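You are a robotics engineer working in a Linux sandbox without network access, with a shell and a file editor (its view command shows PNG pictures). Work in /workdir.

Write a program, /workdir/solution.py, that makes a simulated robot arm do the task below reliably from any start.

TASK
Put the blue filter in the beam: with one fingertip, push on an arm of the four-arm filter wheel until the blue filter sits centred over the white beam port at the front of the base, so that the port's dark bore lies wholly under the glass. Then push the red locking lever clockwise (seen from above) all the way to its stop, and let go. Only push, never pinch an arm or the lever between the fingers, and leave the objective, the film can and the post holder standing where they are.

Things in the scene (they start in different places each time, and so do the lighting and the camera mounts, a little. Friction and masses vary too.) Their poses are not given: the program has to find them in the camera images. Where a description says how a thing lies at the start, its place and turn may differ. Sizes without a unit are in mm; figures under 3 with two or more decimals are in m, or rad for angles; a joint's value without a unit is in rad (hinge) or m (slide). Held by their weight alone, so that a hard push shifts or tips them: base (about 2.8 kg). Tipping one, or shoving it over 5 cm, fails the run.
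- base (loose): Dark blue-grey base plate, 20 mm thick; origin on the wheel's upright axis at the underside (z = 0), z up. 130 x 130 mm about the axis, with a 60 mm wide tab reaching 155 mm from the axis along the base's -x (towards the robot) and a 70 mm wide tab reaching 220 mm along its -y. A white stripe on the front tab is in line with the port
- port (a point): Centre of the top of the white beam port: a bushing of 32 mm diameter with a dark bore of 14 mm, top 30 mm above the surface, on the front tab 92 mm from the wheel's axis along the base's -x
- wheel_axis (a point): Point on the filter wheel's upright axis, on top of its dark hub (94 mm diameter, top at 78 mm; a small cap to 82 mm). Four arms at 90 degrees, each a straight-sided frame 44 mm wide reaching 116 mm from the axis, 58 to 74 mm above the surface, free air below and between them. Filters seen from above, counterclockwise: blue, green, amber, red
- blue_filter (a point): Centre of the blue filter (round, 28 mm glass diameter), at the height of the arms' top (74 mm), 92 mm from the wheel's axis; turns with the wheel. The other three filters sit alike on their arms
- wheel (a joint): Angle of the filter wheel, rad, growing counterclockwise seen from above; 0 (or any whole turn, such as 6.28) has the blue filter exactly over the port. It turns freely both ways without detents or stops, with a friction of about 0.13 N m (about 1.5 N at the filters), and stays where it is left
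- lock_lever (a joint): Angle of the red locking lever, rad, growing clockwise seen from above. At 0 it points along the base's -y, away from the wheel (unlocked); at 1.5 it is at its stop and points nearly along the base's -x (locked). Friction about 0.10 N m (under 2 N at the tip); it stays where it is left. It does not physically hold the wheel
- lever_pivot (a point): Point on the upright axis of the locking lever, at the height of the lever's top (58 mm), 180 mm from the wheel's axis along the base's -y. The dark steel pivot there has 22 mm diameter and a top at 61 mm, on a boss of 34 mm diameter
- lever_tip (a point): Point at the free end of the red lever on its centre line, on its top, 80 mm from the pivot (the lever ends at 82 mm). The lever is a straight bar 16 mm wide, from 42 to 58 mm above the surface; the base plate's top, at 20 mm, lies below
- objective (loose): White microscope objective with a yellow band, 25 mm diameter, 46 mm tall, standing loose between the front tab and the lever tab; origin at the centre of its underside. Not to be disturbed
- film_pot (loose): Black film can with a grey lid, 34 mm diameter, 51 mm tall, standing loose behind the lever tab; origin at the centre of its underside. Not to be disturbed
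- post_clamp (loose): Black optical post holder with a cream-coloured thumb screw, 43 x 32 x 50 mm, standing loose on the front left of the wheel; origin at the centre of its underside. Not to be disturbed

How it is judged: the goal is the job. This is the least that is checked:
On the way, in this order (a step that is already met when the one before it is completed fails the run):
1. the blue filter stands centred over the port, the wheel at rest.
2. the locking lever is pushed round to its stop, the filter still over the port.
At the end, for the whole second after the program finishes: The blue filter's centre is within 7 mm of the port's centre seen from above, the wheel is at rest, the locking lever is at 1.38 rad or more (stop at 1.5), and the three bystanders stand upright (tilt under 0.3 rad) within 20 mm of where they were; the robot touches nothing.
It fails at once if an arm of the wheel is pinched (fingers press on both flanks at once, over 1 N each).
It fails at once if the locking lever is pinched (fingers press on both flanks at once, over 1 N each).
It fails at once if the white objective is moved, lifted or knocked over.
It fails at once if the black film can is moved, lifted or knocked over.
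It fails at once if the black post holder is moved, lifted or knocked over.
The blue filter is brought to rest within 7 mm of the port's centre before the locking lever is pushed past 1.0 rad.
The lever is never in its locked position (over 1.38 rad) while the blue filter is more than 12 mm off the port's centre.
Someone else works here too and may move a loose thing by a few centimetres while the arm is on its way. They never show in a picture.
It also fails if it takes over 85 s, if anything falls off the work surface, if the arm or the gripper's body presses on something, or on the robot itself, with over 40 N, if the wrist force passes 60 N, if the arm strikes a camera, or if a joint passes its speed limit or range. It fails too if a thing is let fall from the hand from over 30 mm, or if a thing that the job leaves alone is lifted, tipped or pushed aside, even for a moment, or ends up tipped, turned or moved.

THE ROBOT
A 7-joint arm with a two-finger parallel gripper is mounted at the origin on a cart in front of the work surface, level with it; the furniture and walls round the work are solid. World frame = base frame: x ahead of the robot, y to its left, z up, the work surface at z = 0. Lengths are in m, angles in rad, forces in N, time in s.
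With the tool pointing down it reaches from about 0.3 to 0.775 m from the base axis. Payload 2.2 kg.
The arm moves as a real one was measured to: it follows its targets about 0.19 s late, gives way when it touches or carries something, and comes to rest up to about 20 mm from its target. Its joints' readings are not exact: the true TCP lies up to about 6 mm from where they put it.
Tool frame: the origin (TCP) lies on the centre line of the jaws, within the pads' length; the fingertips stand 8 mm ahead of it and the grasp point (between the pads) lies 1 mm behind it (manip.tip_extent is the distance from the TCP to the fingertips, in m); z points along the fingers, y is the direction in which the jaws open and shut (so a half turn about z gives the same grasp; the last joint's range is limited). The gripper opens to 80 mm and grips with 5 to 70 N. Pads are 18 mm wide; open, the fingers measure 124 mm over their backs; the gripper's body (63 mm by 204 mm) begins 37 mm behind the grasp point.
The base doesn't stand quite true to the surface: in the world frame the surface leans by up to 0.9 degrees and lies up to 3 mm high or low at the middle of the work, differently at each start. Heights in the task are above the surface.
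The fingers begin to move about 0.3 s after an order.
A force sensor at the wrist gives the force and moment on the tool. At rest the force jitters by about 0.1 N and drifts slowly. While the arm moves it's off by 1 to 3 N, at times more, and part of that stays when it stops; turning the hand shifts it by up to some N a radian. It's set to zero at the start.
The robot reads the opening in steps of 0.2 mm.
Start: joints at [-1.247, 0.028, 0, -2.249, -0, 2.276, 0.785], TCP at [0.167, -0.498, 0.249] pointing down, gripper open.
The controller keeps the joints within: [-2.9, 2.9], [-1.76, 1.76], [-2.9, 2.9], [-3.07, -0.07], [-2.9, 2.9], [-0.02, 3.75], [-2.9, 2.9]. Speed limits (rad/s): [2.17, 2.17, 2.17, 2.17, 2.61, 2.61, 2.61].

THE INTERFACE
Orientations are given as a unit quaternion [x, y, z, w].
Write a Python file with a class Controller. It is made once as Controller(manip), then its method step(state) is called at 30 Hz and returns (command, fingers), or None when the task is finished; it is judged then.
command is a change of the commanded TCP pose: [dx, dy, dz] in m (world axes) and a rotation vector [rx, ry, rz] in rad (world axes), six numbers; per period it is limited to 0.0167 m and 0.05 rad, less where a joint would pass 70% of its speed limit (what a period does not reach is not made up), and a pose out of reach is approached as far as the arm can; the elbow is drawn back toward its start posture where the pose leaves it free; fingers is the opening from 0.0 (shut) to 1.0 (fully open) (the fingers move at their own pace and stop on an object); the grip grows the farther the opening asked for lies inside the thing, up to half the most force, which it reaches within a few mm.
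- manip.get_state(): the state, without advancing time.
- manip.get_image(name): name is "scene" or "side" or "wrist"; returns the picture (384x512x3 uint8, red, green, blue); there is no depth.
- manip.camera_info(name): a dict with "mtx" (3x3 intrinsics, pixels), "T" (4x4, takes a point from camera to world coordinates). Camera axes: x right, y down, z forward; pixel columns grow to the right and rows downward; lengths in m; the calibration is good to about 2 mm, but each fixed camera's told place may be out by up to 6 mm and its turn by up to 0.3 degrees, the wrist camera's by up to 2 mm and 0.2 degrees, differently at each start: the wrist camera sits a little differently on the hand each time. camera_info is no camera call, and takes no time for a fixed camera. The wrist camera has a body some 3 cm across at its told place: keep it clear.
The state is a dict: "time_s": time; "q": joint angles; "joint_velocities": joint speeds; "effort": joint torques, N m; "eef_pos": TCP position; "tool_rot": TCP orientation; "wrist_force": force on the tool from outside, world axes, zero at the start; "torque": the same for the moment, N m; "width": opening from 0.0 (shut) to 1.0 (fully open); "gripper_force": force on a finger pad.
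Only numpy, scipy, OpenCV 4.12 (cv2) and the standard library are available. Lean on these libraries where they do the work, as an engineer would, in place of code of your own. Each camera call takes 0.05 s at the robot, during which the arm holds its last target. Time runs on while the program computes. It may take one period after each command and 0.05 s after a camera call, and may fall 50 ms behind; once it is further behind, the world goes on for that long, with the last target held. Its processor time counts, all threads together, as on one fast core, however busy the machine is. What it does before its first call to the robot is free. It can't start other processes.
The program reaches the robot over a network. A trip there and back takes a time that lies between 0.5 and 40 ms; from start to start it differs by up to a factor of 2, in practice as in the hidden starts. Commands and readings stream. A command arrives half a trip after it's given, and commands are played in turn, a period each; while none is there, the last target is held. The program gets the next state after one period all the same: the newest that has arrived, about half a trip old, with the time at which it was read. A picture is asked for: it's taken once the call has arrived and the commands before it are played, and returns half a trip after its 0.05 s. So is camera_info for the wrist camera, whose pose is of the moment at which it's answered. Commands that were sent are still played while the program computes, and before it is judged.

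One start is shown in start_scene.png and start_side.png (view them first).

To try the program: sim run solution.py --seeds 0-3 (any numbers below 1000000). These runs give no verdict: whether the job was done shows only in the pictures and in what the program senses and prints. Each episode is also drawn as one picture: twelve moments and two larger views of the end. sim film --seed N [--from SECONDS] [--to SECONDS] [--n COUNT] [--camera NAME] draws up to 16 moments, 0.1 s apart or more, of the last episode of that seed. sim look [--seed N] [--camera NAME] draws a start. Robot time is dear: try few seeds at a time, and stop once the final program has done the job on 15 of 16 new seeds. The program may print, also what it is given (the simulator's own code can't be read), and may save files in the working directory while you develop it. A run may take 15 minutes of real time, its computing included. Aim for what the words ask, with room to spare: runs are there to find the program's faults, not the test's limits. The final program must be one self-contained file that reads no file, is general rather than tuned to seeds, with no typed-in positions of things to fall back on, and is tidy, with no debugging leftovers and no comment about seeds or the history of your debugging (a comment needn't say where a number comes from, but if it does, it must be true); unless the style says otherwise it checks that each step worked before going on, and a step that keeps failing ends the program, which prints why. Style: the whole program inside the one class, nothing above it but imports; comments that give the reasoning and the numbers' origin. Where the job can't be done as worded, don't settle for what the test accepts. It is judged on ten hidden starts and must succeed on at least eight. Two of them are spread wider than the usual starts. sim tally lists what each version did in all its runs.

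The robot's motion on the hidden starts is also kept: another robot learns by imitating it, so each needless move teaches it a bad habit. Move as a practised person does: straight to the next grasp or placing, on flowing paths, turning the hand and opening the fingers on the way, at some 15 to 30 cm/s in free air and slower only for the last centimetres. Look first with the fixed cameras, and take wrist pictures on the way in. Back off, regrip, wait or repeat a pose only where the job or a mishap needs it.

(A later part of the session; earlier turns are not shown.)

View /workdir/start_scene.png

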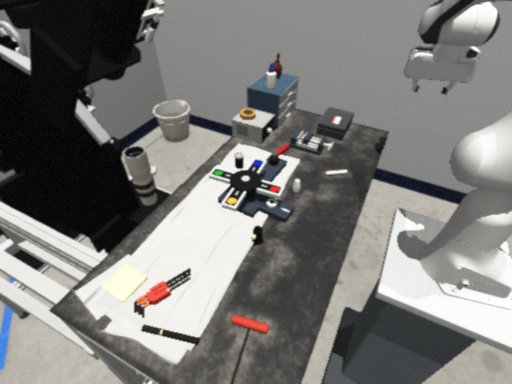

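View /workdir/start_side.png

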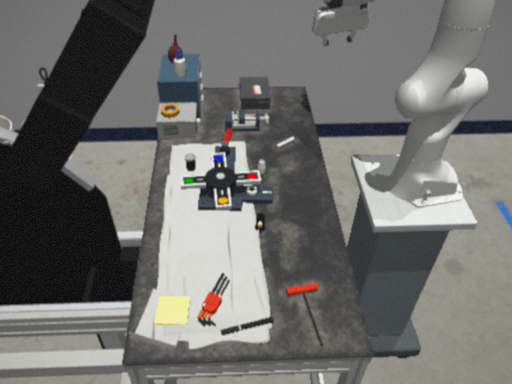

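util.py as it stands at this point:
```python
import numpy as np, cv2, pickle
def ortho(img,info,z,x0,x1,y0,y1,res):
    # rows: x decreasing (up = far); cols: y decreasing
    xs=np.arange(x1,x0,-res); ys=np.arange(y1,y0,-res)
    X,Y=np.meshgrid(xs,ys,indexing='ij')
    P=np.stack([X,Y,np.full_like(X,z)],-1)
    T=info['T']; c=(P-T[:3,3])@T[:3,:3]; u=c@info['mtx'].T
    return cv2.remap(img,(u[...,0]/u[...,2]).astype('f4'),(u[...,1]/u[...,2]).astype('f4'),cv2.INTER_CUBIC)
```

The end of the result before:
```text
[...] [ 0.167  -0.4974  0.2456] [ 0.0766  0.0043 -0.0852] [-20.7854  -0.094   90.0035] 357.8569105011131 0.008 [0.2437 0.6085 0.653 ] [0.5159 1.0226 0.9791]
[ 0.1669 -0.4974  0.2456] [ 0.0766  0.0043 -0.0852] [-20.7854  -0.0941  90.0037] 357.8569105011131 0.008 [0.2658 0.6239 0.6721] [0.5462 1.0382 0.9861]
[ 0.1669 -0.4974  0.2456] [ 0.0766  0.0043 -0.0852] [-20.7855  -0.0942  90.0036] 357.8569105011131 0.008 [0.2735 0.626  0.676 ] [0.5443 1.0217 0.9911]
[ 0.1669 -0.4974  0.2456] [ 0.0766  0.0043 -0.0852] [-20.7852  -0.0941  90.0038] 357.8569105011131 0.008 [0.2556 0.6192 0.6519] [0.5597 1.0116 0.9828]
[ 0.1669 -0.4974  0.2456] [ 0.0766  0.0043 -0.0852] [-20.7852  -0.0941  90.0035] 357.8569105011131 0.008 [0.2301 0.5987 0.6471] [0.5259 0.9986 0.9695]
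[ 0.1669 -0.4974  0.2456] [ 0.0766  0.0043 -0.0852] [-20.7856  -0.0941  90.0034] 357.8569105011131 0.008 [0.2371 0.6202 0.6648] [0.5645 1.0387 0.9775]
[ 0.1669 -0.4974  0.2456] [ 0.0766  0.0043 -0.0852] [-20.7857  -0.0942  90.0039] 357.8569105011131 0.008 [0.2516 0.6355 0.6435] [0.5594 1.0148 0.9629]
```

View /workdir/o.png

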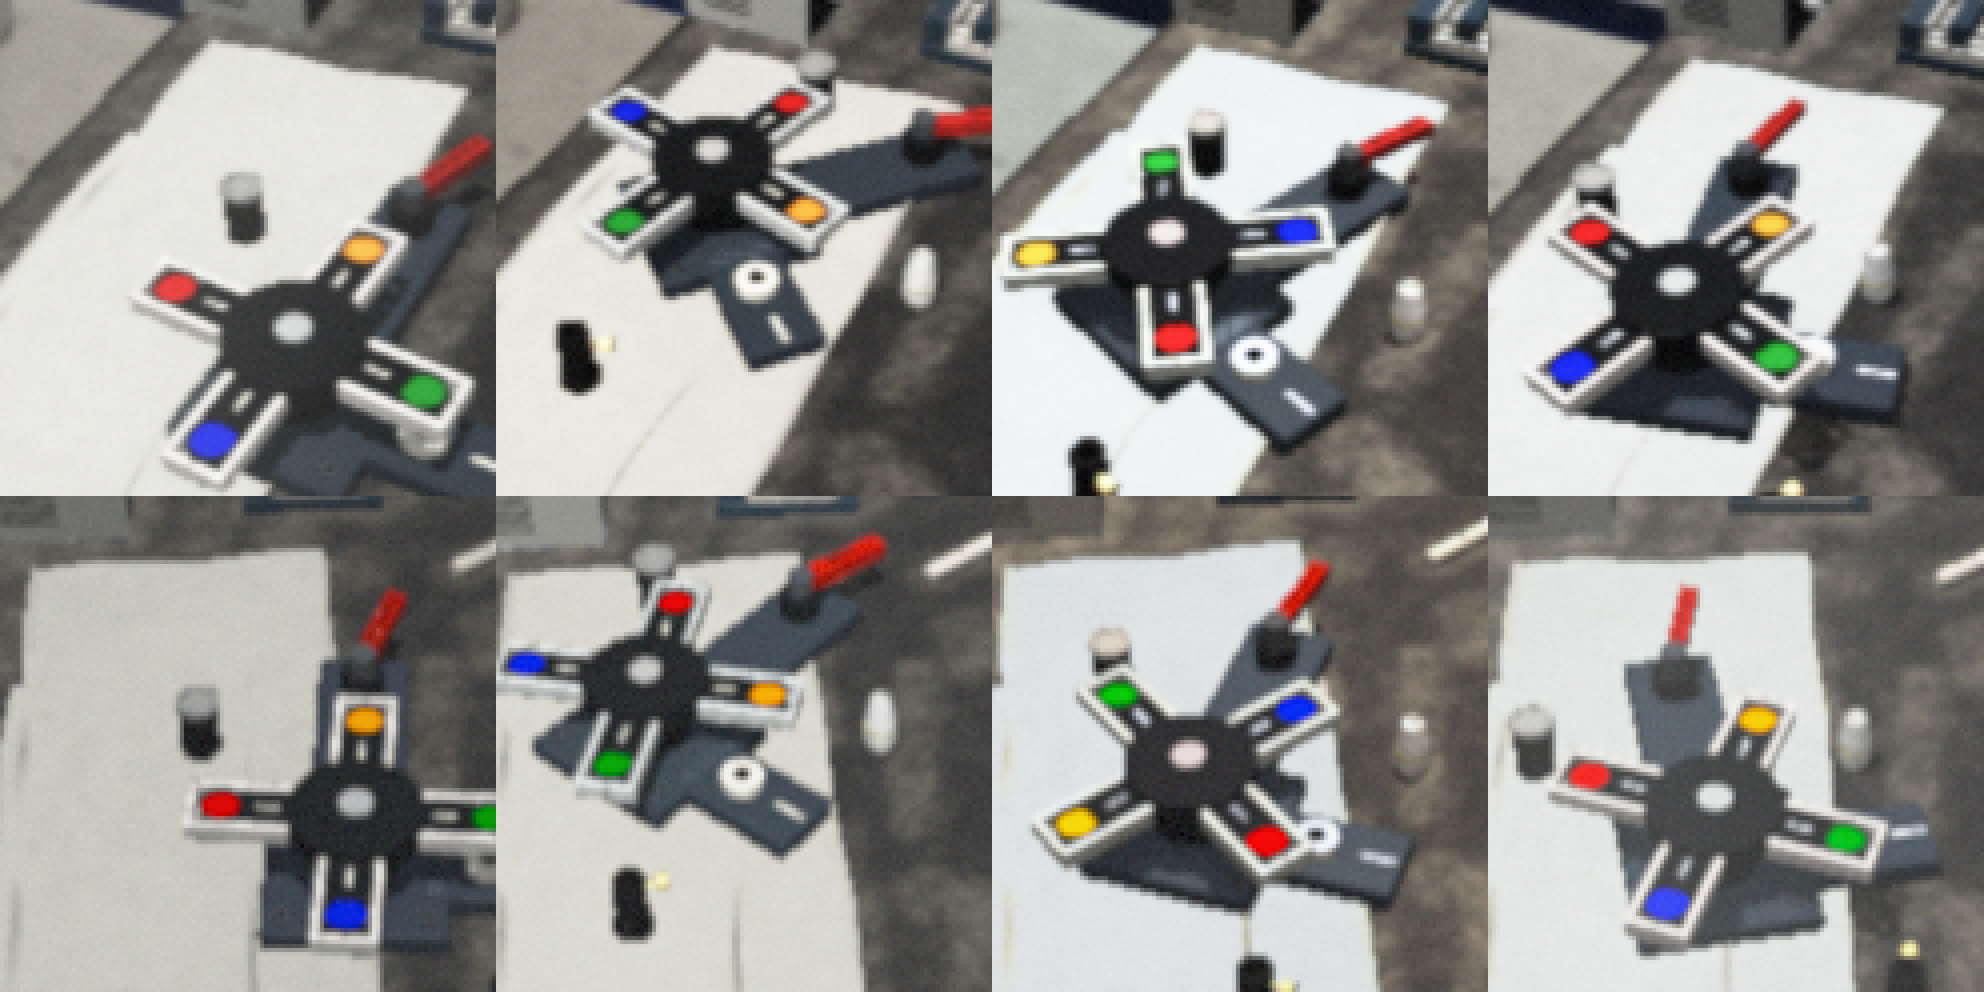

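```bash
cd /workdir; cat > probe2.py <<'E'
import numpy as np, cv2, pickle, glob, itertools
from scipy.spatial.transform import Rotation as R
def blobs(img,info):
    hsv=cv2.cvtColor(img,cv2.COLOR_RGB2HSV);out=[]
    for h0 in (118,62,20,0):
        dh=np.abs((hsv[...,0].astype(int)-h0+90)%180-90)
        m=((dh<11)&(hsv[...,1]>120)&(hsv[...,2]>80)).astype('u1')
        n,l,s,c=cv2.connectedComponentsWithStats(m);P=[]
        for i in range(1,n):
            if s[i,4]<15: continue
            d=info['T'][:3,:3]@np.linalg.solve(info['mtx'],[*c[i],1]);o=info['T'][:3,3]
            p=o+d*(0.074-o[2])/d[2];P.append(p[0]+1j*p[1])
        out.append(P)
    best=None
    for q in itertools.product(*out):
        q=np.array(q);c=q.mean();a=((q-c)/1j**np.arange(4)).mean();a/=abs(a)
        e=np.abs(q-c-.092*a*1j**np.arange(4)).max()
        if best is None or e<best[0]:best=(e,c,np.angle(a))
    return best
def down(psi): return R.from_euler('z',psi)*R.from_euler('x',np.pi)
class Controller:
    def __init__(s,m):
        s.m=m;s.log=[];s.pics=[];s.g=s.run()
    def step(s,st):
        s.st=st
        return next(s.g,None)
    def snap(s,cams=('wrist',)):
        for c in cams:
            a=s.m.get_state();img=s.m.get_image(c);b=s.m.get_state();inf=s.m.camera_info(c);e=s.m.get_state()
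            s.pics.append((c,img,inf,a,b,e))
    def go(s,p,psi,T,snaps=(),hold=0):
        n=int(T*30);p0=s.p.copy();a0=s.psi
        for i in range(1,n+1+hold):
            u=min(i/n,1);u=u**3*(10-15*u+6*u*u)
            q=p0+(np.array(p)-p0)*u;a=a0+(psi-a0)*u
            cmd=np.r_[q-s.p,0,0,a-s.psi];s.p=q;s.psi=a
            s.log.append((s.st,q,a))
            yield cmd,0.0
            if i in snaps:s.snap()
    def run(s):
        s.snap(('scene','side'))
        e,c,a=blobs(*s.pics[0][1:3]);print(e,c,a,blobs(*s.pics[1][1:3]))
        s.p=s.st['eef_pos'].copy();x=R.from_quat(s.st['tool_rot']).as_matrix()[:,0];s.psi=np.arctan2(x[1],x[0])
        yield from s.go([c.real-.07,c.imag,.25],0,3,(50,65,75),25);s.snap()
        yield from s.go([c.real-.09,c.imag,.16],0,1,(15,),25);s.snap()
        yield from s.go([c.real-.09,c.imag,.105],0,1,(),25);s.snap(('wrist','scene','side'))
        yield from s.go([c.real-.09,c.imag-.01,.105],0,1,(),20)
        yield from s.go([c.real-.09,c.imag-.013,.105],0,.5,(),20)
        yield from s.go([c.real-.01,c.imag-.09,.105],1.4,1.7,(),20);s.snap(('wrist','scene','side'))
        yield from s.go([c.real,c.imag-.24,.16],1.0,1.5,(),20);s.snap(('wrist','scene','side'))
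        n=len(glob.glob('/workdir/data/q*.pkl'))
        pickle.dump((s.log,s.pics),open(f'/workdir/data/q{n}.pkl','wb'))
E
sim run probe2.py --seeds 0; sim run probe2.py --seeds 6
cat > v3.py <<'E'
from util import *
for n in (0,1):
    log,pics=pickle.load(open(f'data/q{n}.pkl','rb'))
    ims=[p[1] for p in pics[2:]]
    ims+= [ims[0]*0]*(16-len(ims))
    cv2.imwrite(f'o{n}.png',np.vstack([np.hstack(ims[i:i+4]) for i in (0,4,8,12)])[...,::-1])
    print([(p[0],[round(x['time_s'],3) for x in p[3:]]) for p in pics])
E
python3 v3.py; python3 -c "import matplotlib; print(matplotlib.__version__)"
```

View /workdir/o0.png

View /workdir/o1.png

```text
seed 0: ran (17.24 s)
  peaks (forces smoothed over 0.04 s; joint_speed as a share of its limit): {'wrist_N': 2.5, 'joint_speed': 0.66}
  printed:
    0.0010250099862036636 (0.4874542937481732+0.14018735031659124j) 1.4523774333054806 (np.float64(0.00325915205745495), np.complex128(0.48982468371921273+0.15063010467565865j), np.float64(1.4592670432877652))
seed 0 drawn, picture: /workdir/pics/film_11_0.png
1 run
seed 6: ran (17.25 s)
  peaks (forces smoothed over 0.04 s; joint_speed as a share of its limit): {'wrist_N': 2.71, 'joint_speed': 0.59}
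  printed:
    0.0017686531235937076 (0.6662672867386835+0.10968759548896895j) 1.9940216659227643 (np.float64(0.0010233771691500679), np.complex128(0.6614919519858503+0.11328646101527473j), np.float64(1.9921830871260027))
seed 6 drawn, picture: /workdir/pics/film_12_6.png
1 run
[('scene', [0.0, 0.058, 0.058]), ('side', [0.058, 0.117, 0.117]), ('wrist', [1.783, 1.842, 1.85]), ('wrist', [2.35, 2.408, 2.417]), ('wrist', [2.75, 2.817, 2.825]), ('wrist', [4.158, 4.217, 4.225]), ('wrist', [4.725, 4.783, 4.792]), ('wrist', [6.125, 6.192, 6.192]), ('wrist', [8.025, 8.083, 8.092]), ('scene', [8.092, 8.15, 8.15]), ('side', [8.15, 8.208, 8.208]), ('wrist', [13.408, 13.475, 13.475]), ('scene', [13.475, 13.533, 13.533]), ('side', [13.533, 13.592, 13.592]), ('wrist', [15.758, 15.825, 15.833]), ('scene', [15.833, 15.883, 15.883]), ('side', [15.883, 15.942, 15.942])]
[('scene', [0.0, 0.058, 0.058]), ('side', [0.058, 0.117, 0.117]), ('wrist', [1.783, 1.85, 1.858]), ('wrist', [2.358, 2.425, 2.425]), ('wrist', [2.758, 2.817, 2.825]), ('wrist', [4.158, 4.217, 4.225]), ('wrist', [4.725, 4.783, 4.792]), ('wrist', [6.125, 6.192, 6.2]), ('wrist', [8.033, 8.1, 8.108]), ('scene', [8.108, 8.167, 8.167]), ('side', [8.167, 8.217, 8.217]), ('wrist', [13.417, 13.475, 13.483]), ('scene', [13.483, 13.542, 13.542]), ('side', [13.542, 13.6, 13.6]), ('wrist', [15.767, 15.825, 15.833]), ('scene', [15.833, 15.892, 15.892]), ('side', [15.892, 15.95, 15.95])]
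Traceback (most recent call last):
  File "<string>", line 1, in <module>
    import matplotlib; print(matplotlib.__version__)
    ^^^^^^^^^^^^^^^^^
ModuleNotFoundError: No module named 'matplotlib'
```

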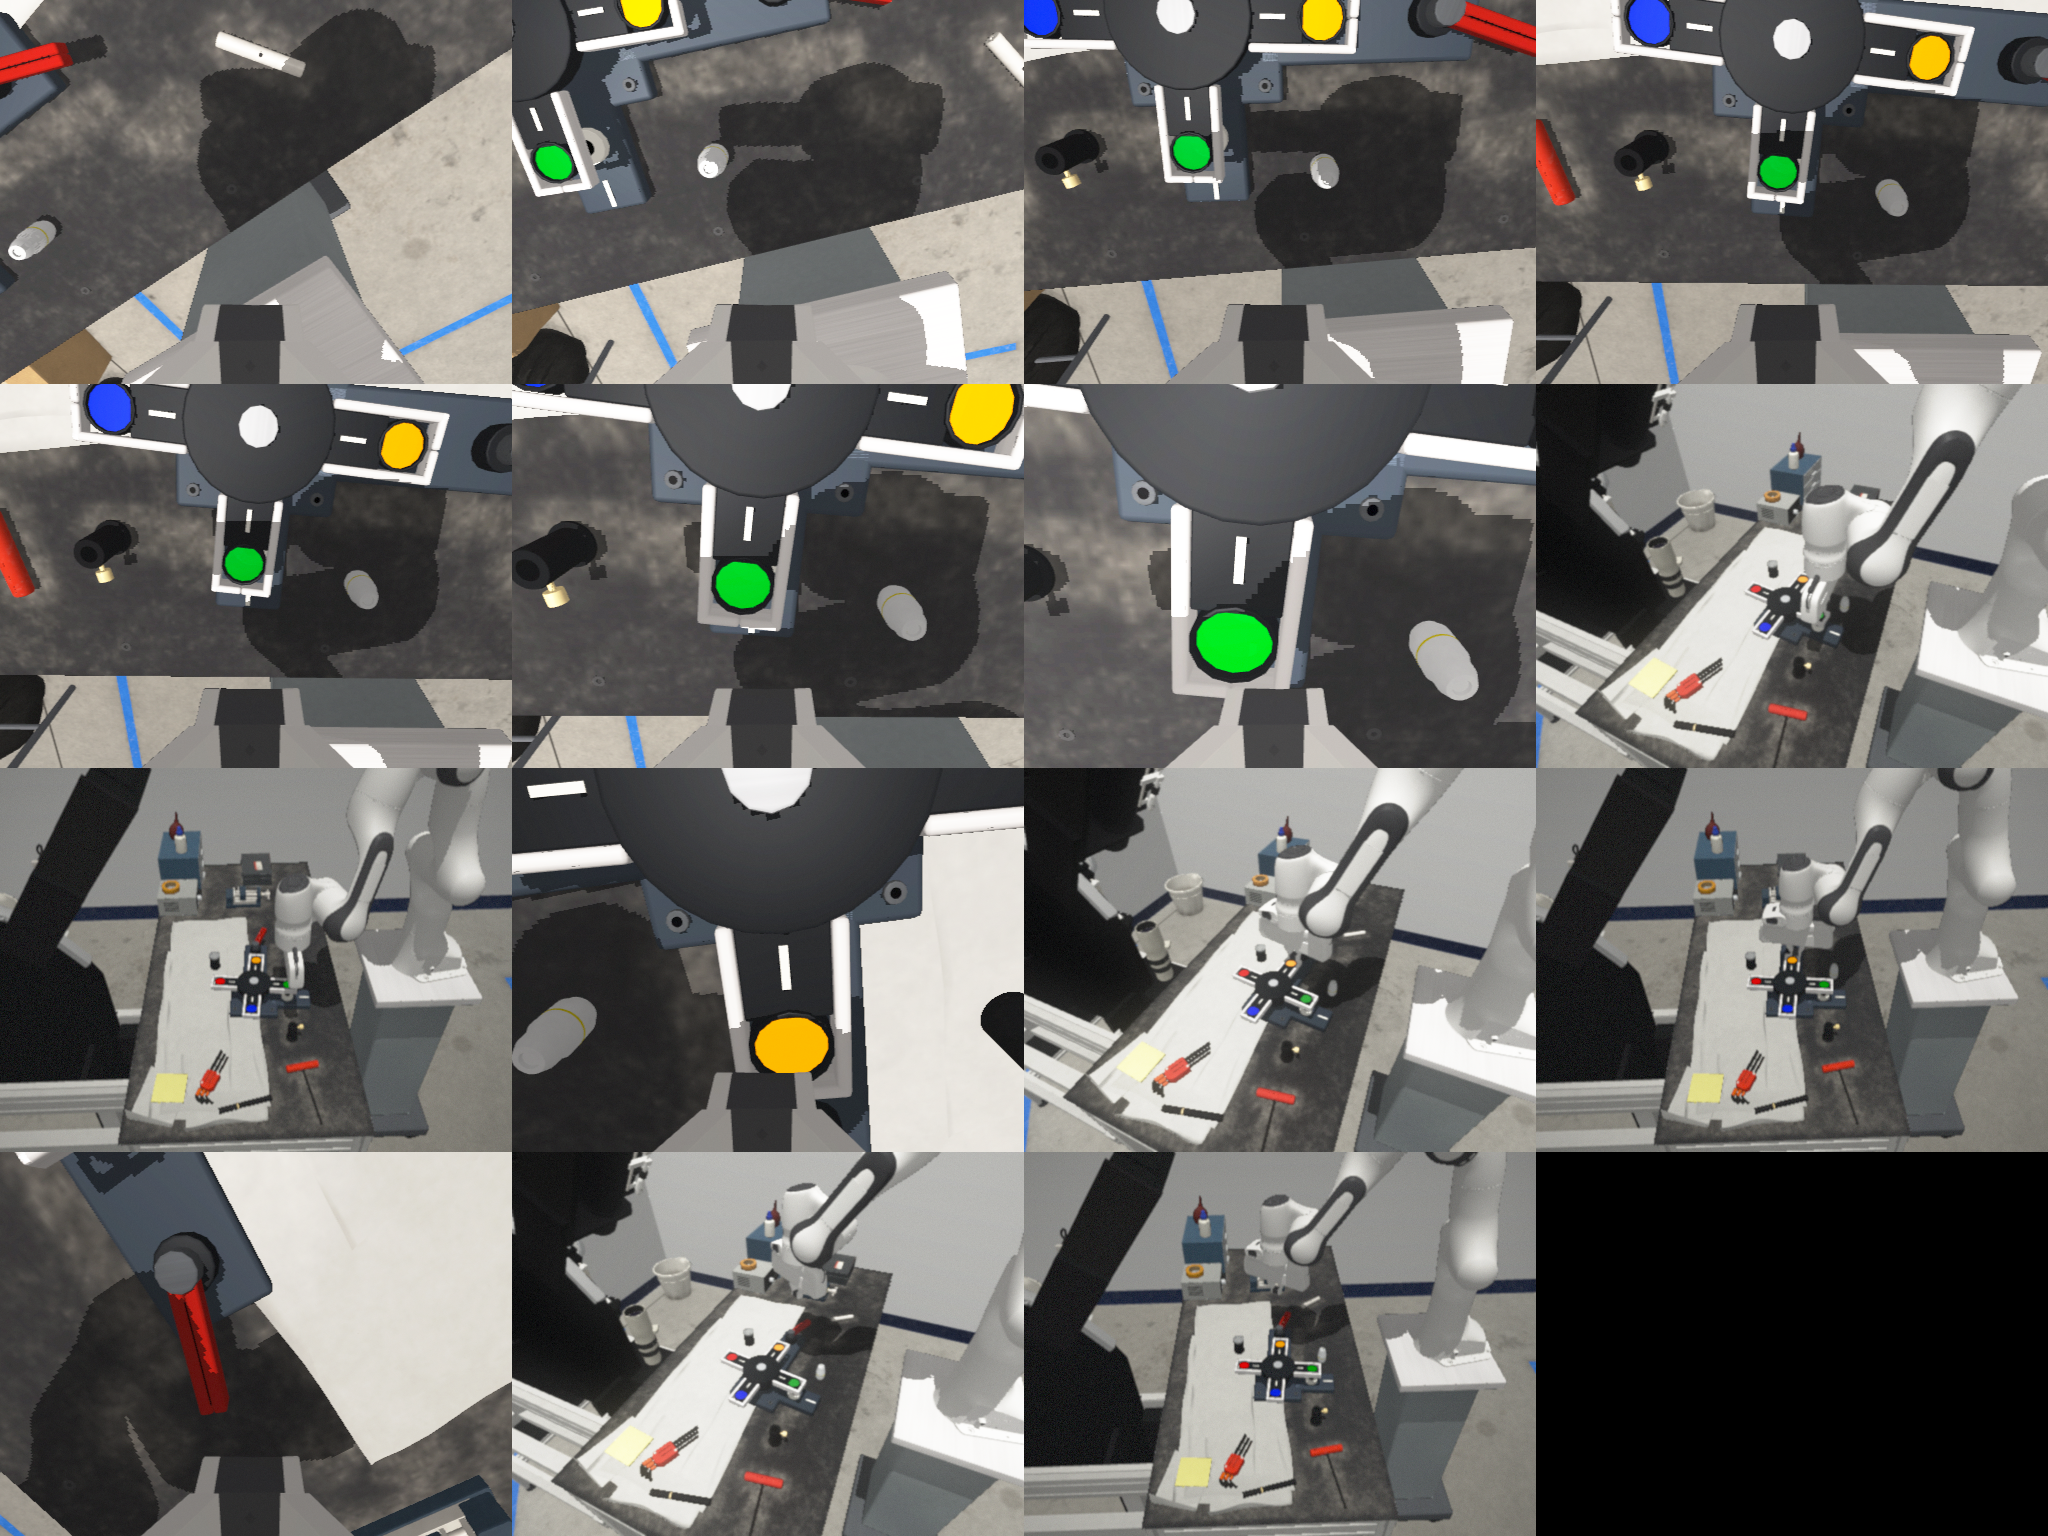

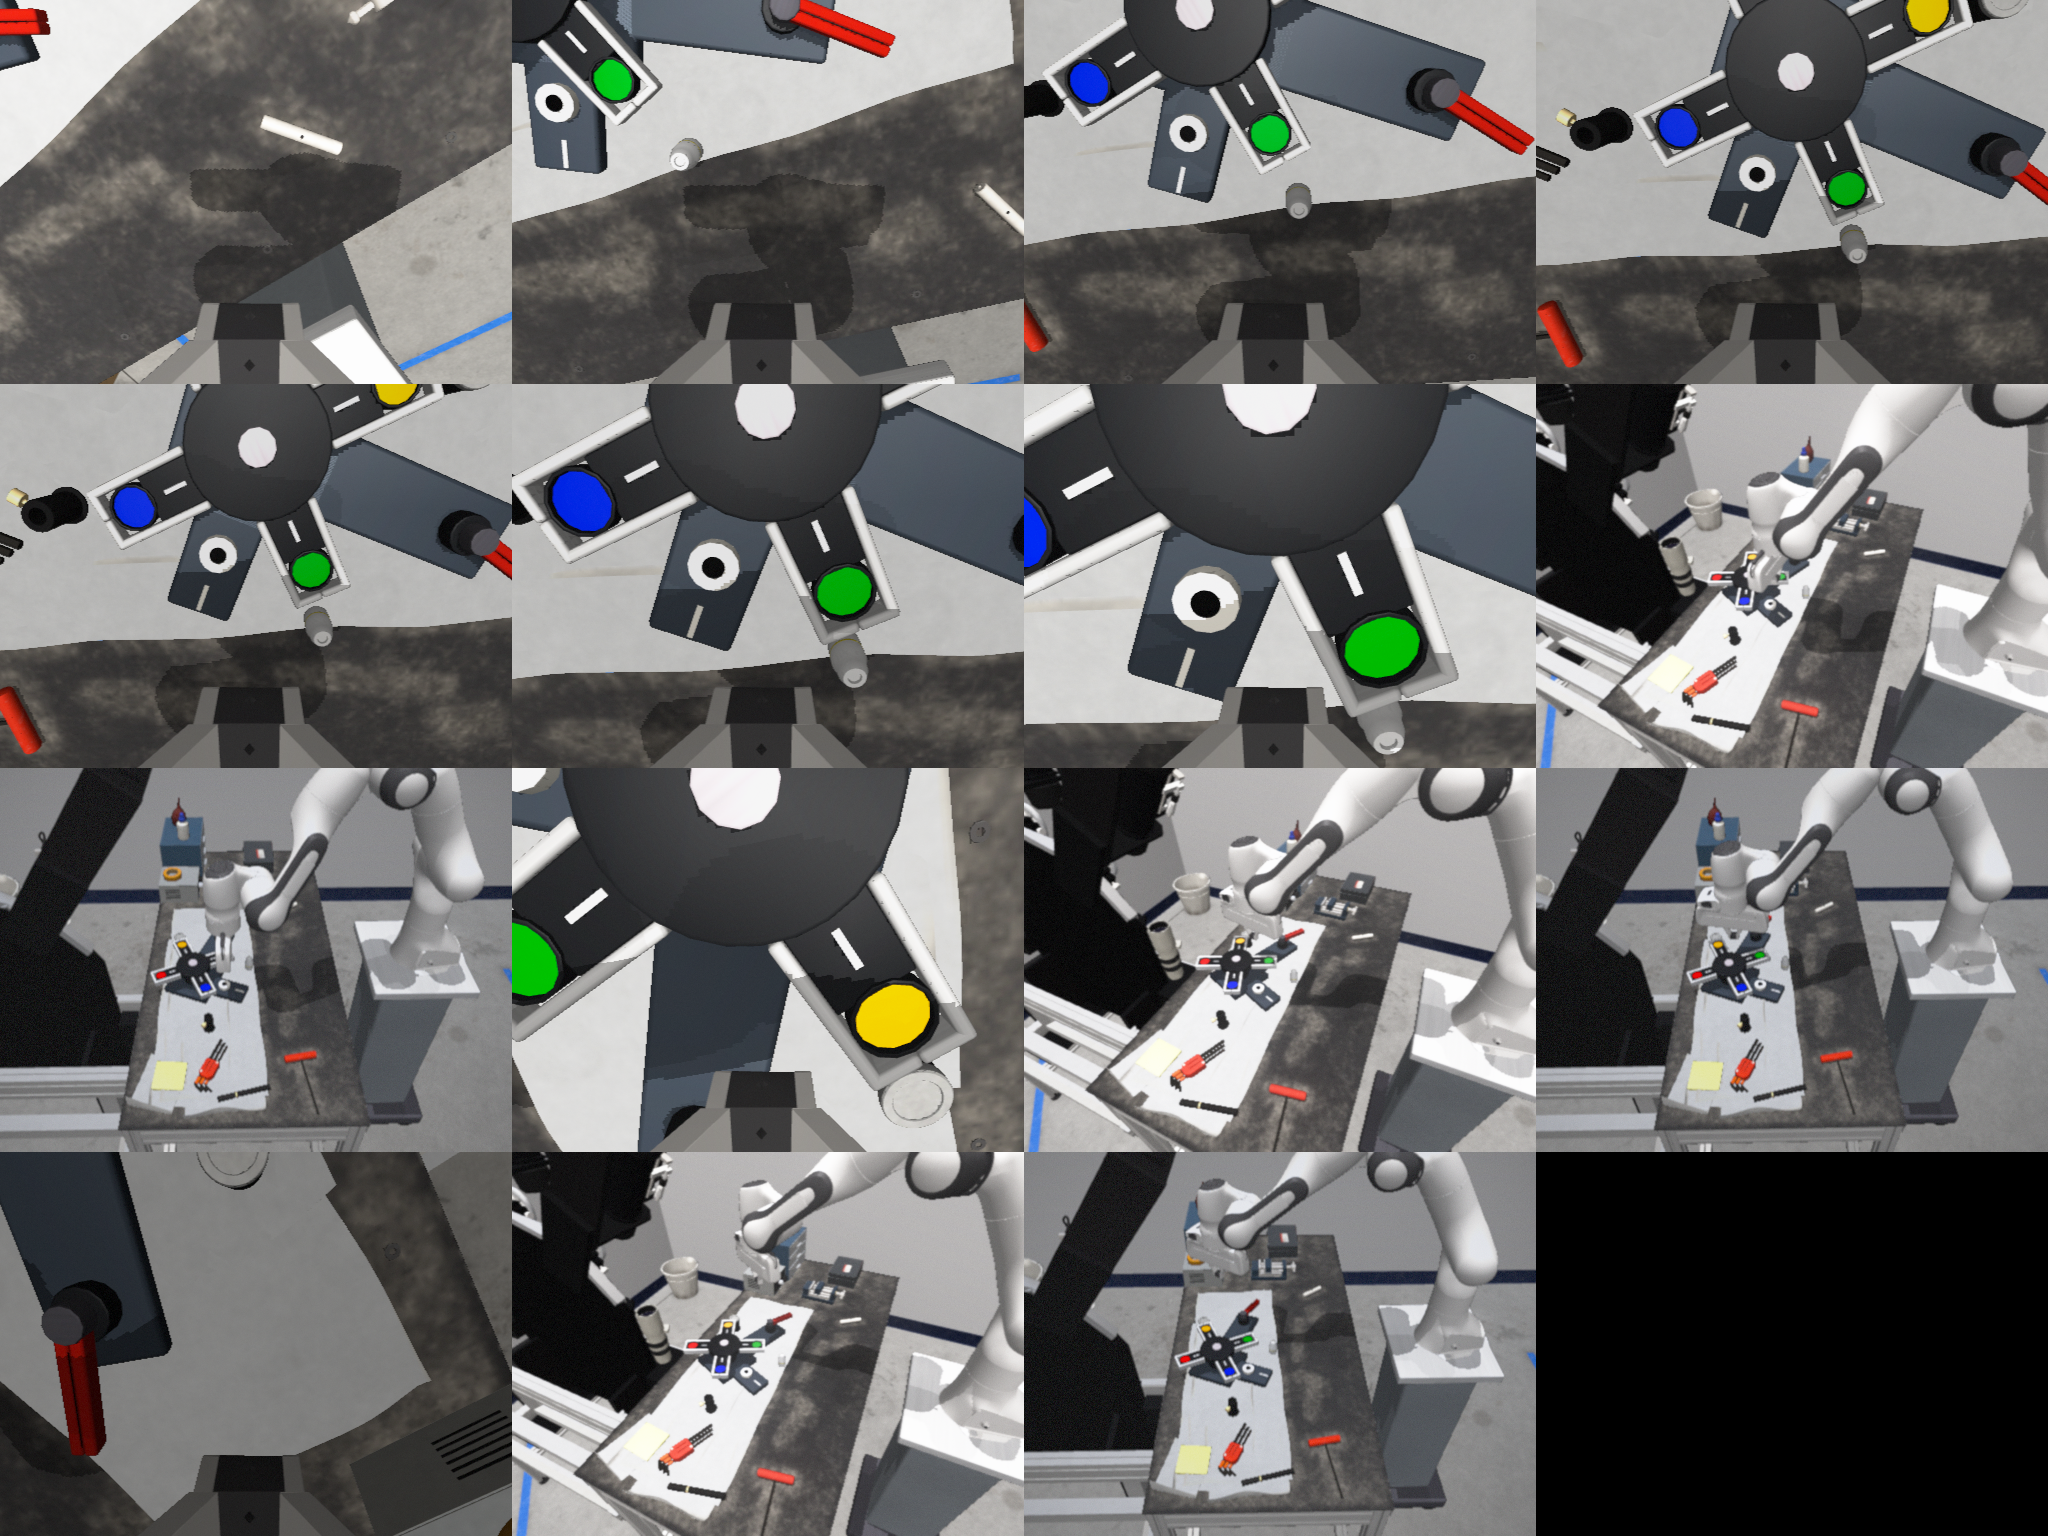

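```bash
cd /workdir; cat > v4.py <<'E'
from util import *
from scipy.spatial.transform import Rotation as R
np.set_printoptions(precision=1,suppress=True,linewidth=170)
for n in (0,1):
    log,pics=pickle.load(open(f'data/q{n}.pkl','rb'))
    for st,q,a in log[::8]:
        r=R.from_quat(st['tool_rot'])*(R.from_euler('z',a)*R.from_euler('x',np.pi)).inv()
        print(f"{st['time_s']:.2f}",q*1e3,(st['eef_pos']-q)*1e3,np.degrees(r.as_rotvec()),st['wrist_force'],round(st['width'],2))
log,pics=pickle.load(open(f'data/q1.pkl','rb'))
a=cv2.resize(pics[7][1][264:,130:380],None,fx=4,fy=4,interpolation=cv2.INTER_CUBIC)
b=cv2.resize(pics[8][1][100:320,130:380],None,fx=4,fy=4,interpolation=cv2.INTER_CUBIC)
cv2.imwrite('o.png',np.vstack([a,b])[...,::-1])
E
python3 v4.py
```

View /workdir/o.png

View /workdir/pics/film_12_6.png

```text
0.00 [ 166.9 -497.4  245.6] [-0. -0. -0.] [ 0.4  0.1 -0. ] [0. 0. 0.] 1.0
0.38 [ 169.1 -492.   245.7] [-2.1 -5.5 -0. ] [ 0.4  0.1 -0.6] [ 0.1 -0.1 -0.1] 1.0
0.65 [ 179.4 -465.7  245.8] [ -9.  -29.   -1.7] [ 0.5  0.2 -3.1] [-0.6  0.1  0.3] 0.77
0.92 [ 200.7 -411.4  246.2] [-14.9 -57.5  -6.7] [ 1.5  0.7 -5.9] [-0.6 -1.1 -1.2] 0.44
1.18 [ 232.5 -330.6  246.8] [-19.8 -80.7  -5.7] [ 1.7  1.4 -8.2] [ 0.  -1.3  0. ] 0.11
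1.45 [ 271.4 -231.5  247.5] [-19.8 -92.7  -3.9] [ 1.7  1.5 -9.8] [-0.6 -1.9 -0. ] 0.0
1.72 [ 313.  -125.8  248.2] [-17.9 -92.4  -3. ] [ 0.9  0.8 -9.6] [ 0.4  1.7 -0.1] 0.0
2.05 [351.9 -26.6 248.9] [-20.  -73.6  -0.4] [-0.1  0.1 -7.2] [ 0.1 -0.5  0.2] 0.0
2.32 [383.6  54.1 249.4] [-29.  -69.4  -0.2] [-0.7 -0.1 -6.5] [-1.5  1.6  1.7] 0.0
2.65 [405.  108.5 249.8] [-24.5 -42.    3.2] [-0.2  0.2 -3.8] [-0.7 -0.6  0.1] 0.0
2.99 [415.3 134.7 250. ] [-13.2 -19.3   1.6] [ 0.2  0.7 -1.2] [-1.2 -1.1 -0. ] 0.0
3.26 [417.5 140.2 250. ] [-7.3 -6.5  0.2] [0.2 0.9 0.3] [-0.6  0.   0.2] 0.0
3.52 [417.5 140.2 250. ] [-4.8 -2.3 -0.2] [0.3 1.  0.9] [-1.  -0.4 -0.3] 0.0
3.79 [417.5 140.2 250. ] [-4.4 -3.  -0.1] [0.3 1.1 0.9] [-1.1 -0.5  0. ] 0.0
4.06 [417.5 140.2 250. ] [-4.5 -2.7  0.1] [0.3 1.1 0.9] [-1.2 -0.4  0.1] 0.0
4.39 [416.3 140.2 244.8] [-3.3 -2.7  5.2] [0.3 1.1 0.9] [-1.2 -0.5 -0.1] 0.0
4.66 [408.7 140.2 210.6] [ 5.8 -1.3 34.2] [0.4 0.9 0.9] [-0.6 -0.9  0.9] 0.0
4.99 [399.9 140.2 171. ] [ 7.1 -0.8 32.3] [0.4 1.  0.9] [ 0.  -0.6  0.4] 0.0
5.26 [397.5 140.2 160. ] [ 2.1 -1.2 10.3] [0.3 1.  0.8] [-1.1 -1.1 -0.3] 0.0
5.53 [397.5 140.2 160. ] [ 0.3 -1.2 -0.3] [0.3 1.4 0.8] [-1.1 -0.7 -0.1] 0.0
5.79 [397.5 140.2 160. ] [ 0.4 -1.1 -0.1] [0.3 1.4 0.8] [-0.9 -0.7  0.4] 0.0
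6.06 [397.5 140.2 160. ] [ 0.4 -1.1 -0. ] [0.3 1.4 0.8] [-1.  -0.5  0.2] 0.0
6.39 [397.5 140.2 155.2] [ 0.4 -1.1  4.9] [0.3 1.4 0.8] [-1.  -0.6  0. ] 0.0
6.66 [397.5 140.2 132.5] [ 1.3 -1.2 24.1] [0.3 1.  0.8] [-0.4 -0.3  0.7] 0.0
6.92 [397.5 140.2 109.8] [ 0.3 -1.8 24.2] [0.2 0.7 0.8] [-1.9 -0.1  0.8] 0.0
7.19 [397.5 140.2 105. ] [-1.  -2.5  4.8] [0.2 1.1 0.8] [-1.  -0.2  0.3] 0.0
7.46 [397.5 140.2 105. ] [-1.9 -2.6 -0.7] [0.1 1.3 0.8] [-1.2 -0.4  0.2] 0.0
7.72 [397.5 140.2 105. ] [-1.9 -2.5 -0.7] [0.1 1.2 0.8] [-1.1 -0.5  0.1] 0.0
7.99 [397.5 140.2 105. ] [-1.9 -2.7 -0.7] [0.  1.2 0.9] [-1.  -0.6 -0. ] 0.0
8.44 [397.5 139.  105. ] [-1.9 -1.5 -0.8] [-0.   1.2  0.9] [-1.2 -0.3  0.1] 0.0
8.71 [397.5 134.6 105. ] [-1.4  1.4 -0.8] [-0.1  1.2  0.7] [-1.  -0.7  0.3] 0.0
8.97 [397.5 130.8 105. ] [-0.1  1.4 -0.8] [-0.1  1.2  0.2] [-1.1 -0.9  0.3] 0.0
9.24 [397.5 130.2 105. ] [ 0.7 -0.7 -0.9] [-0.2  1.2 -0.2] [-1.2 -0.4 -0. ] 0.0
9.51 [397.5 130.2 105. ] [ 0.8 -0.8 -0.9] [-0.2  1.2 -0.2] [-1.1 -0.2 -0.1] 0.0
9.78 [397.5 130.2 105. ] [ 0.7 -0.8 -0.9] [-0.2  1.2 -0.2] [-1.2 -0.4  0.2] 0.0
10.04 [397.5 129.2 105. ] [ 0.8  0.1 -0.9] [-0.2  1.2 -0.2] [-1.3 -0.4  0.2] 0.0
10.31 [397.5 127.2 105. ] [ 1.1  1.  -0.9] [-0.3  1.1 -0.3] [-1.1 -0.7 -0.1] 0.0
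10.57 [397.5 127.2 105. ] [ 1.6 -0.5 -0.9] [-0.3  1.1 -0.5] [-1.3 -0.4  0.1] 0.0
10.84 [397.5 127.2 105. ] [ 1.5 -0.3 -0.9] [-0.3  1.1 -0.5] [-1.  -0.3 -0. ] 0.0
11.11 [397.6 127.  105. ] [ 1.4 -0.2 -0.9] [-0.3  1.1 -0.6] [-1.3 -0.2  0. ] 0.0
11.38 [403.1 121.7 105. ] [-4.   4.8 -0.9] [-0.4  1.1 -5.5] [-1.3 -0.6 -0.2] 0.0
11.64 [419.1 106.3 105. ] [-17.4  14.2  -0.5] [ -0.5   1.  -13.9] [-1.6 -0.9  1.2] 0.0
11.91 [441.9  84.5 105. ] [-24.1  18.8   3.1] [ -0.1   0.2 -19.2] [-0.6 -0.9  1. ] 0.0
12.18 [462.9  64.2 105. ] [-20.7  13.7   3.1] [  0.2  -0.5 -18.4] [-0.7 -1.5 -0.5] 0.0
12.44 [475.   52.5 105. ] [-12.2   6.5   1.3] [  0.4  -0.8 -11.3] [-2.  -1.   0.6] 0.0
12.71 [477.5  50.2 105. ] [-3.4  0.2  0.2] [ 0.3 -0.7 -3.5] [-0.9 -2.2  0.2] 0.0
12.97 [477.5  50.2 105. ] [-1.4  0.1 -0.5] [ 0.3 -0.7 -1.4] [-0.8 -1.6  0. ] 0.0
13.24 [477.5  50.2 105. ] [-1.4  0.1 -0.5] [ 0.3 -0.7 -1.2] [-0.8 -1.7  0. ] 0.0
13.69 [477.5  49.3 105.3] [-1.4  1.  -0.8] [ 0.3 -0.7 -1. ] [-0.8 -1.5  0.3] 0.0
13.96 [478.7  31.9 111.7] [-2.4 17.4 -7.1] [ 0.2 -0.7  1.5] [-1.9 -1.3  0.6] 0.0
14.22 [481.4  -9.3 126.8] [ -1.3  37.7 -19.8] [-0.2 -0.4  5.5] [-0.5 -0.4 -0.6] 0.0
14.49 [484.7 -57.8 144.6] [  0.6  38.3 -24. ] [-0.5 -0.2  6.9] [-0.9 -0.8  0.2] 0.0
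14.76 [486.9 -91.1 156.8] [  0.8  22.  -16.6] [-0.6 -0.3  5.4] [-1.2 -1.8  0.6] 0.0
15.03 [487.5 -99.8 160. ] [ 1.5  2.3 -8.1] [-0.6 -0.4  2.3] [-1.4 -2.3 -0.2] 0.0
15.29 [487.5 -99.8 160. ] [ 2.  -2.3 -6.4] [-0.6 -0.4  1.2] [-1.3 -1.1 -0.1] 0.0
15.56 [487.5 -99.8 160. ] [ 2.  -2.4 -6.4] [-0.6 -0.4  1.1] [-1.3 -1.6  0.1] 0.0
0.00 [ 166.9 -497.4  245.6] [-0. -0. -0.] [ 0.4  0.1 -0. ] [0. 0. 0.] 1.0
0.38 [ 170.6 -492.2  245.7] [-3.7 -5.2 -0. ] [ 0.4  0.1 -0.6] [ 0.1  0.  -0.1] 1.0
0.65 [ 188.3 -467.2  245.8] [-16.  -27.4  -1.2] [ 0.5  0.2 -2.9] [-0.5 -0.5  0.1] 0.77
0.92 [ 224.9 -415.5  246.2] [-28.3 -54.5  -6.2] [ 1.3  0.6 -5.5] [-0.1 -0.9 -0.7] 0.44
1.18 [ 279.2 -338.6  246.8] [-39.1 -75.6  -5.4] [ 1.6  1.2 -7.3] [0.  0.1 1.4] 0.11
1.45 [ 346.  -244.2  247.5] [-45.3 -85.3  -3.3] [ 1.6  1.2 -8.2] [1.5 0.3 0.3] 0.0
1.72 [ 417.2 -143.5  248.2] [-49.8 -83.9  -0.9] [ 1.   1.3 -8.6] [-1.8 -0.  -0.2] 0.0
2.06 [484.  -49.1 248.9] [-55.2 -64.4   1.4] [-0.4  0.8 -7.2] [-1.9 -0.6 -0.4] 0.0
2.33 [538.3  27.8 249.4] [-55.3 -63.2   5.6] [-0.5 -0.3 -6.8] [-0.5 -0.1 -0.3] 0.0
2.66 [574.9  79.5 249.8] [-34.2 -37.    0.7] [ 0.1 -1.  -3.7] [-0.5 -0.2  1.2] 0.0
2.99 [592.6 104.5 250. ] [-16.1 -13.6  -0.5] [ 0.7 -0.8 -1. ] [-1.1 -0.1  0.1] 0.0
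3.26 [596.3 109.7 250. ] [-5.7 -3.4 -1.6] [ 0.9 -0.6  0.1] [-0.6  0.1  0.3] 0.0
3.52 [596.3 109.7 250. ] [-1.  -0.1 -2.5] [ 0.6 -0.6  0.3] [-0.6 -0.4 -0.4] 0.0
3.79 [596.3 109.7 250. ] [ 0.2 -1.6 -3.2] [ 0.1 -0.7  0.2] [-0.9 -0.   0.3] 0.0
4.06 [596.3 109.7 250. ] [ 1.  -2.1 -4. ] [-0.4 -0.7  0.2] [-0.9  0.   0.2] 0.0
4.39 [595.1 109.7 244.8] [ 2.6 -1.7  0.6] [-0.5 -0.7 -0.1] [-1.   0.2  0. ] 0.0
4.66 [587.5 109.7 210.6] [ 9.1 -2.  30.7] [-0.6 -0.3 -0.3] [-0.9 -0.3  1.3] 0.0
4.99 [578.7 109.7 171. ] [ 8.3 -1.3 30.7] [-0.5  0.7 -0.1] [ 0.  -0.4 -0. ] 0.0
5.26 [576.3 109.7 160. ] [ 3.2 -1.4  7.6] [-0.3  0.9 -0. ] [-1.   0.1 -1.3] 0.0
5.53 [576.3 109.7 160. ] [ 1.5 -1.7 -1.8] [-0.5  1.   0. ] [-0.7  0.1  0.5] 0.0
5.79 [576.3 109.7 160. ] [ 1.7 -1.8 -2.3] [-0.7  1.  -0. ] [-1.1 -0.4  0.3] 0.0
6.06 [576.3 109.7 160. ] [ 1.7 -1.6 -2.8] [-0.7  1.  -0.3] [-0.8  0.1  0.2] 0.0
6.40 [576.3 109.7 155.2] [ 1.7 -1.5  1.6] [-0.8  1.  -0.3] [-1.  -0.   0.2] 0.0
6.67 [576.3 109.7 132.5] [ 1.9 -1.9 21.9] [-0.8  0.7 -0.3] [-0.7 -0.2  0.6] 0.0
6.93 [576.3 109.7 109.8] [ 0.4 -1.8 22.4] [-0.7  0.6 -0.3] [-0.8  0.1  1.2] 0.0
7.20 [576.3 109.7 105. ] [-0.6 -2.   2.8] [-0.6  0.9 -0.3] [-0.4 -0.3 -0.7] 0.0
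7.47 [576.3 109.7 105. ] [-0.9 -2.1 -1.5] [-0.7  0.9 -0.3] [-0.5 -0.3  0.5] 0.0
7.73 [576.3 109.7 105. ] [-0.9 -1.9 -1.7] [-0.7  0.9 -0.3] [-0.7 -0.1  0.5] 0.0
8.00 [576.3 109.7 105. ] [-0.9 -2.  -1.8] [-0.7  0.9 -0.3] [-0.6 -0.3  0.3] 0.0
8.45 [576.3 108.5 105. ] [-0.9 -0.8 -1.9] [-0.7  0.9 -0.3] [-0.6  0.   0.4] 0.0
8.72 [576.3 104.1 105. ] [-0.6  2.  -2. ] [-0.7  0.9 -0.3] [-0.8  0.1  0.5] 0.0
8.98 [576.3 100.3 105. ] [ 0.2  1.2 -2.1] [-0.7  0.9 -0.3] [-0.8  0.2  0.3] 0.0
9.25 [576.3  99.7 105. ] [ 0.8 -1.4 -2.1] [-0.7  0.9 -0.3] [-0.8 -0.2 -0.1] 0.0
9.52 [576.3  99.7 105. ] [ 0.9 -1.8 -2.2] [-0.7  0.9 -0.3] [-0.8 -0.4  0.1] 0.0
9.78 [576.3  99.7 105. ] [ 0.8 -1.6 -2.2] [-0.7  0.9 -0.3] [-0.7 -0.2 -0. ] 0.0
10.05 [576.3  98.7 105. ] [ 0.8 -0.7 -2.2] [-0.7  0.9 -0.3] [-0.5 -0.3  0.1] 0.0
10.32 [576.3  96.7 105. ] [ 1.   0.1 -2.2] [-0.7  1.  -0.3] [-1.  -0.3  0.1] 0.0
10.58 [576.3  96.7 105. ] [ 1.3 -1.8 -2.3] [-0.7  1.  -0.3] [-0.7 -0.1  0.2] 0.0
10.85 [576.3  96.7 105. ] [ 1.3 -1.6 -2.3] [-0.7  1.  -0.3] [-0.9 -0.   0.3] 0.0
11.12 [576.4  96.5 105. ] [ 1.1 -1.4 -2.3] [-0.7  1.  -0.5] [-0.7  0.1  0.2] 0.0
11.38 [581.9  91.2 105. ] [-4.3  3.5 -2.3] [-0.7  0.9 -5.2] [-1.   0.2  0.2] 0.0
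11.65 [598.   75.8 105. ] [-17.8  13.9  -1. ] [ -0.8   0.7 -13.8] [-0.9 -0.4 -0.1] 0.0
11.92 [620.7  54.  105. ] [-23.9  17.7   2.7] [ -0.   -0.3 -19.5] [ 0.  -0.6  0.8] 0.0
12.18 [641.7  33.7 105. ] [-22.2  14.6   1.6] [  0.2  -0.7 -18.5] [-0.4 -0.   0.2] 0.0
12.45 [653.9  22.  105. ] [-13.9   7.1   0.8] [  0.2  -0.7 -11.2] [-0.7 -0.7 -0.3] 0.0
12.72 [656.3  19.7 105. ] [-4.5  0.3 -0.5] [ 0.2 -0.7 -3.4] [-1.4 -0.6 -0. ] 0.0
12.98 [656.3  19.7 105. ] [-1.7 -0.  -1.1] [ 0.3 -0.7 -1.3] [-0.8 -0.7 -0.2] 0.0
13.25 [656.3  19.7 105. ] [-1.6 -0.5 -1.1] [ 0.2 -0.7 -0.9] [-1.1 -1.  -0.5] 0.0
13.70 [656.3  18.8 105.3] [-1.4  0.  -1.9] [-0.3 -0.7 -0.6] [-0.9 -0.9 -0.1] 0.0
13.97 [657.5   1.4 111.7] [-2.  14.8 -8.1] [-0.2 -0.7  1.6] [-1.  -0.6 -0.6] 0.0
14.23 [660.2 -39.8 126.8] [ -1.1  35.  -19.4] [-0.4 -0.7  5.1] [-1.  -0.4 -0.1] 0.0
14.50 [663.5 -88.3 144.6] [  0.5  38.8 -23.7] [-0.6 -0.6  7.1] [ 0.2 -0.7  0. ] 0.0
14.77 [ 665.7 -121.6  156.8] [  0.7  21.7 -16.5] [-0.7 -0.5  5.4] [-1.6 -0.9 -0.2] 0.0
15.03 [ 666.3 -130.3  160. ] [ 1.5  1.8 -8.1] [-0.7 -0.6  2.3] [-1.  -1.6  1. ] 0.0
15.30 [ 666.3 -130.3  160. ] [ 2.1 -2.3 -5.7] [-0.7 -0.6  1.2] [-1.  -0.8  0.1] 0.0
15.57 [ 666.3 -130.3  160. ] [ 2.  -2.3 -5.7] [-0.7 -0.6  1.1] [-1.  -0.4  0.1] 0.0
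```

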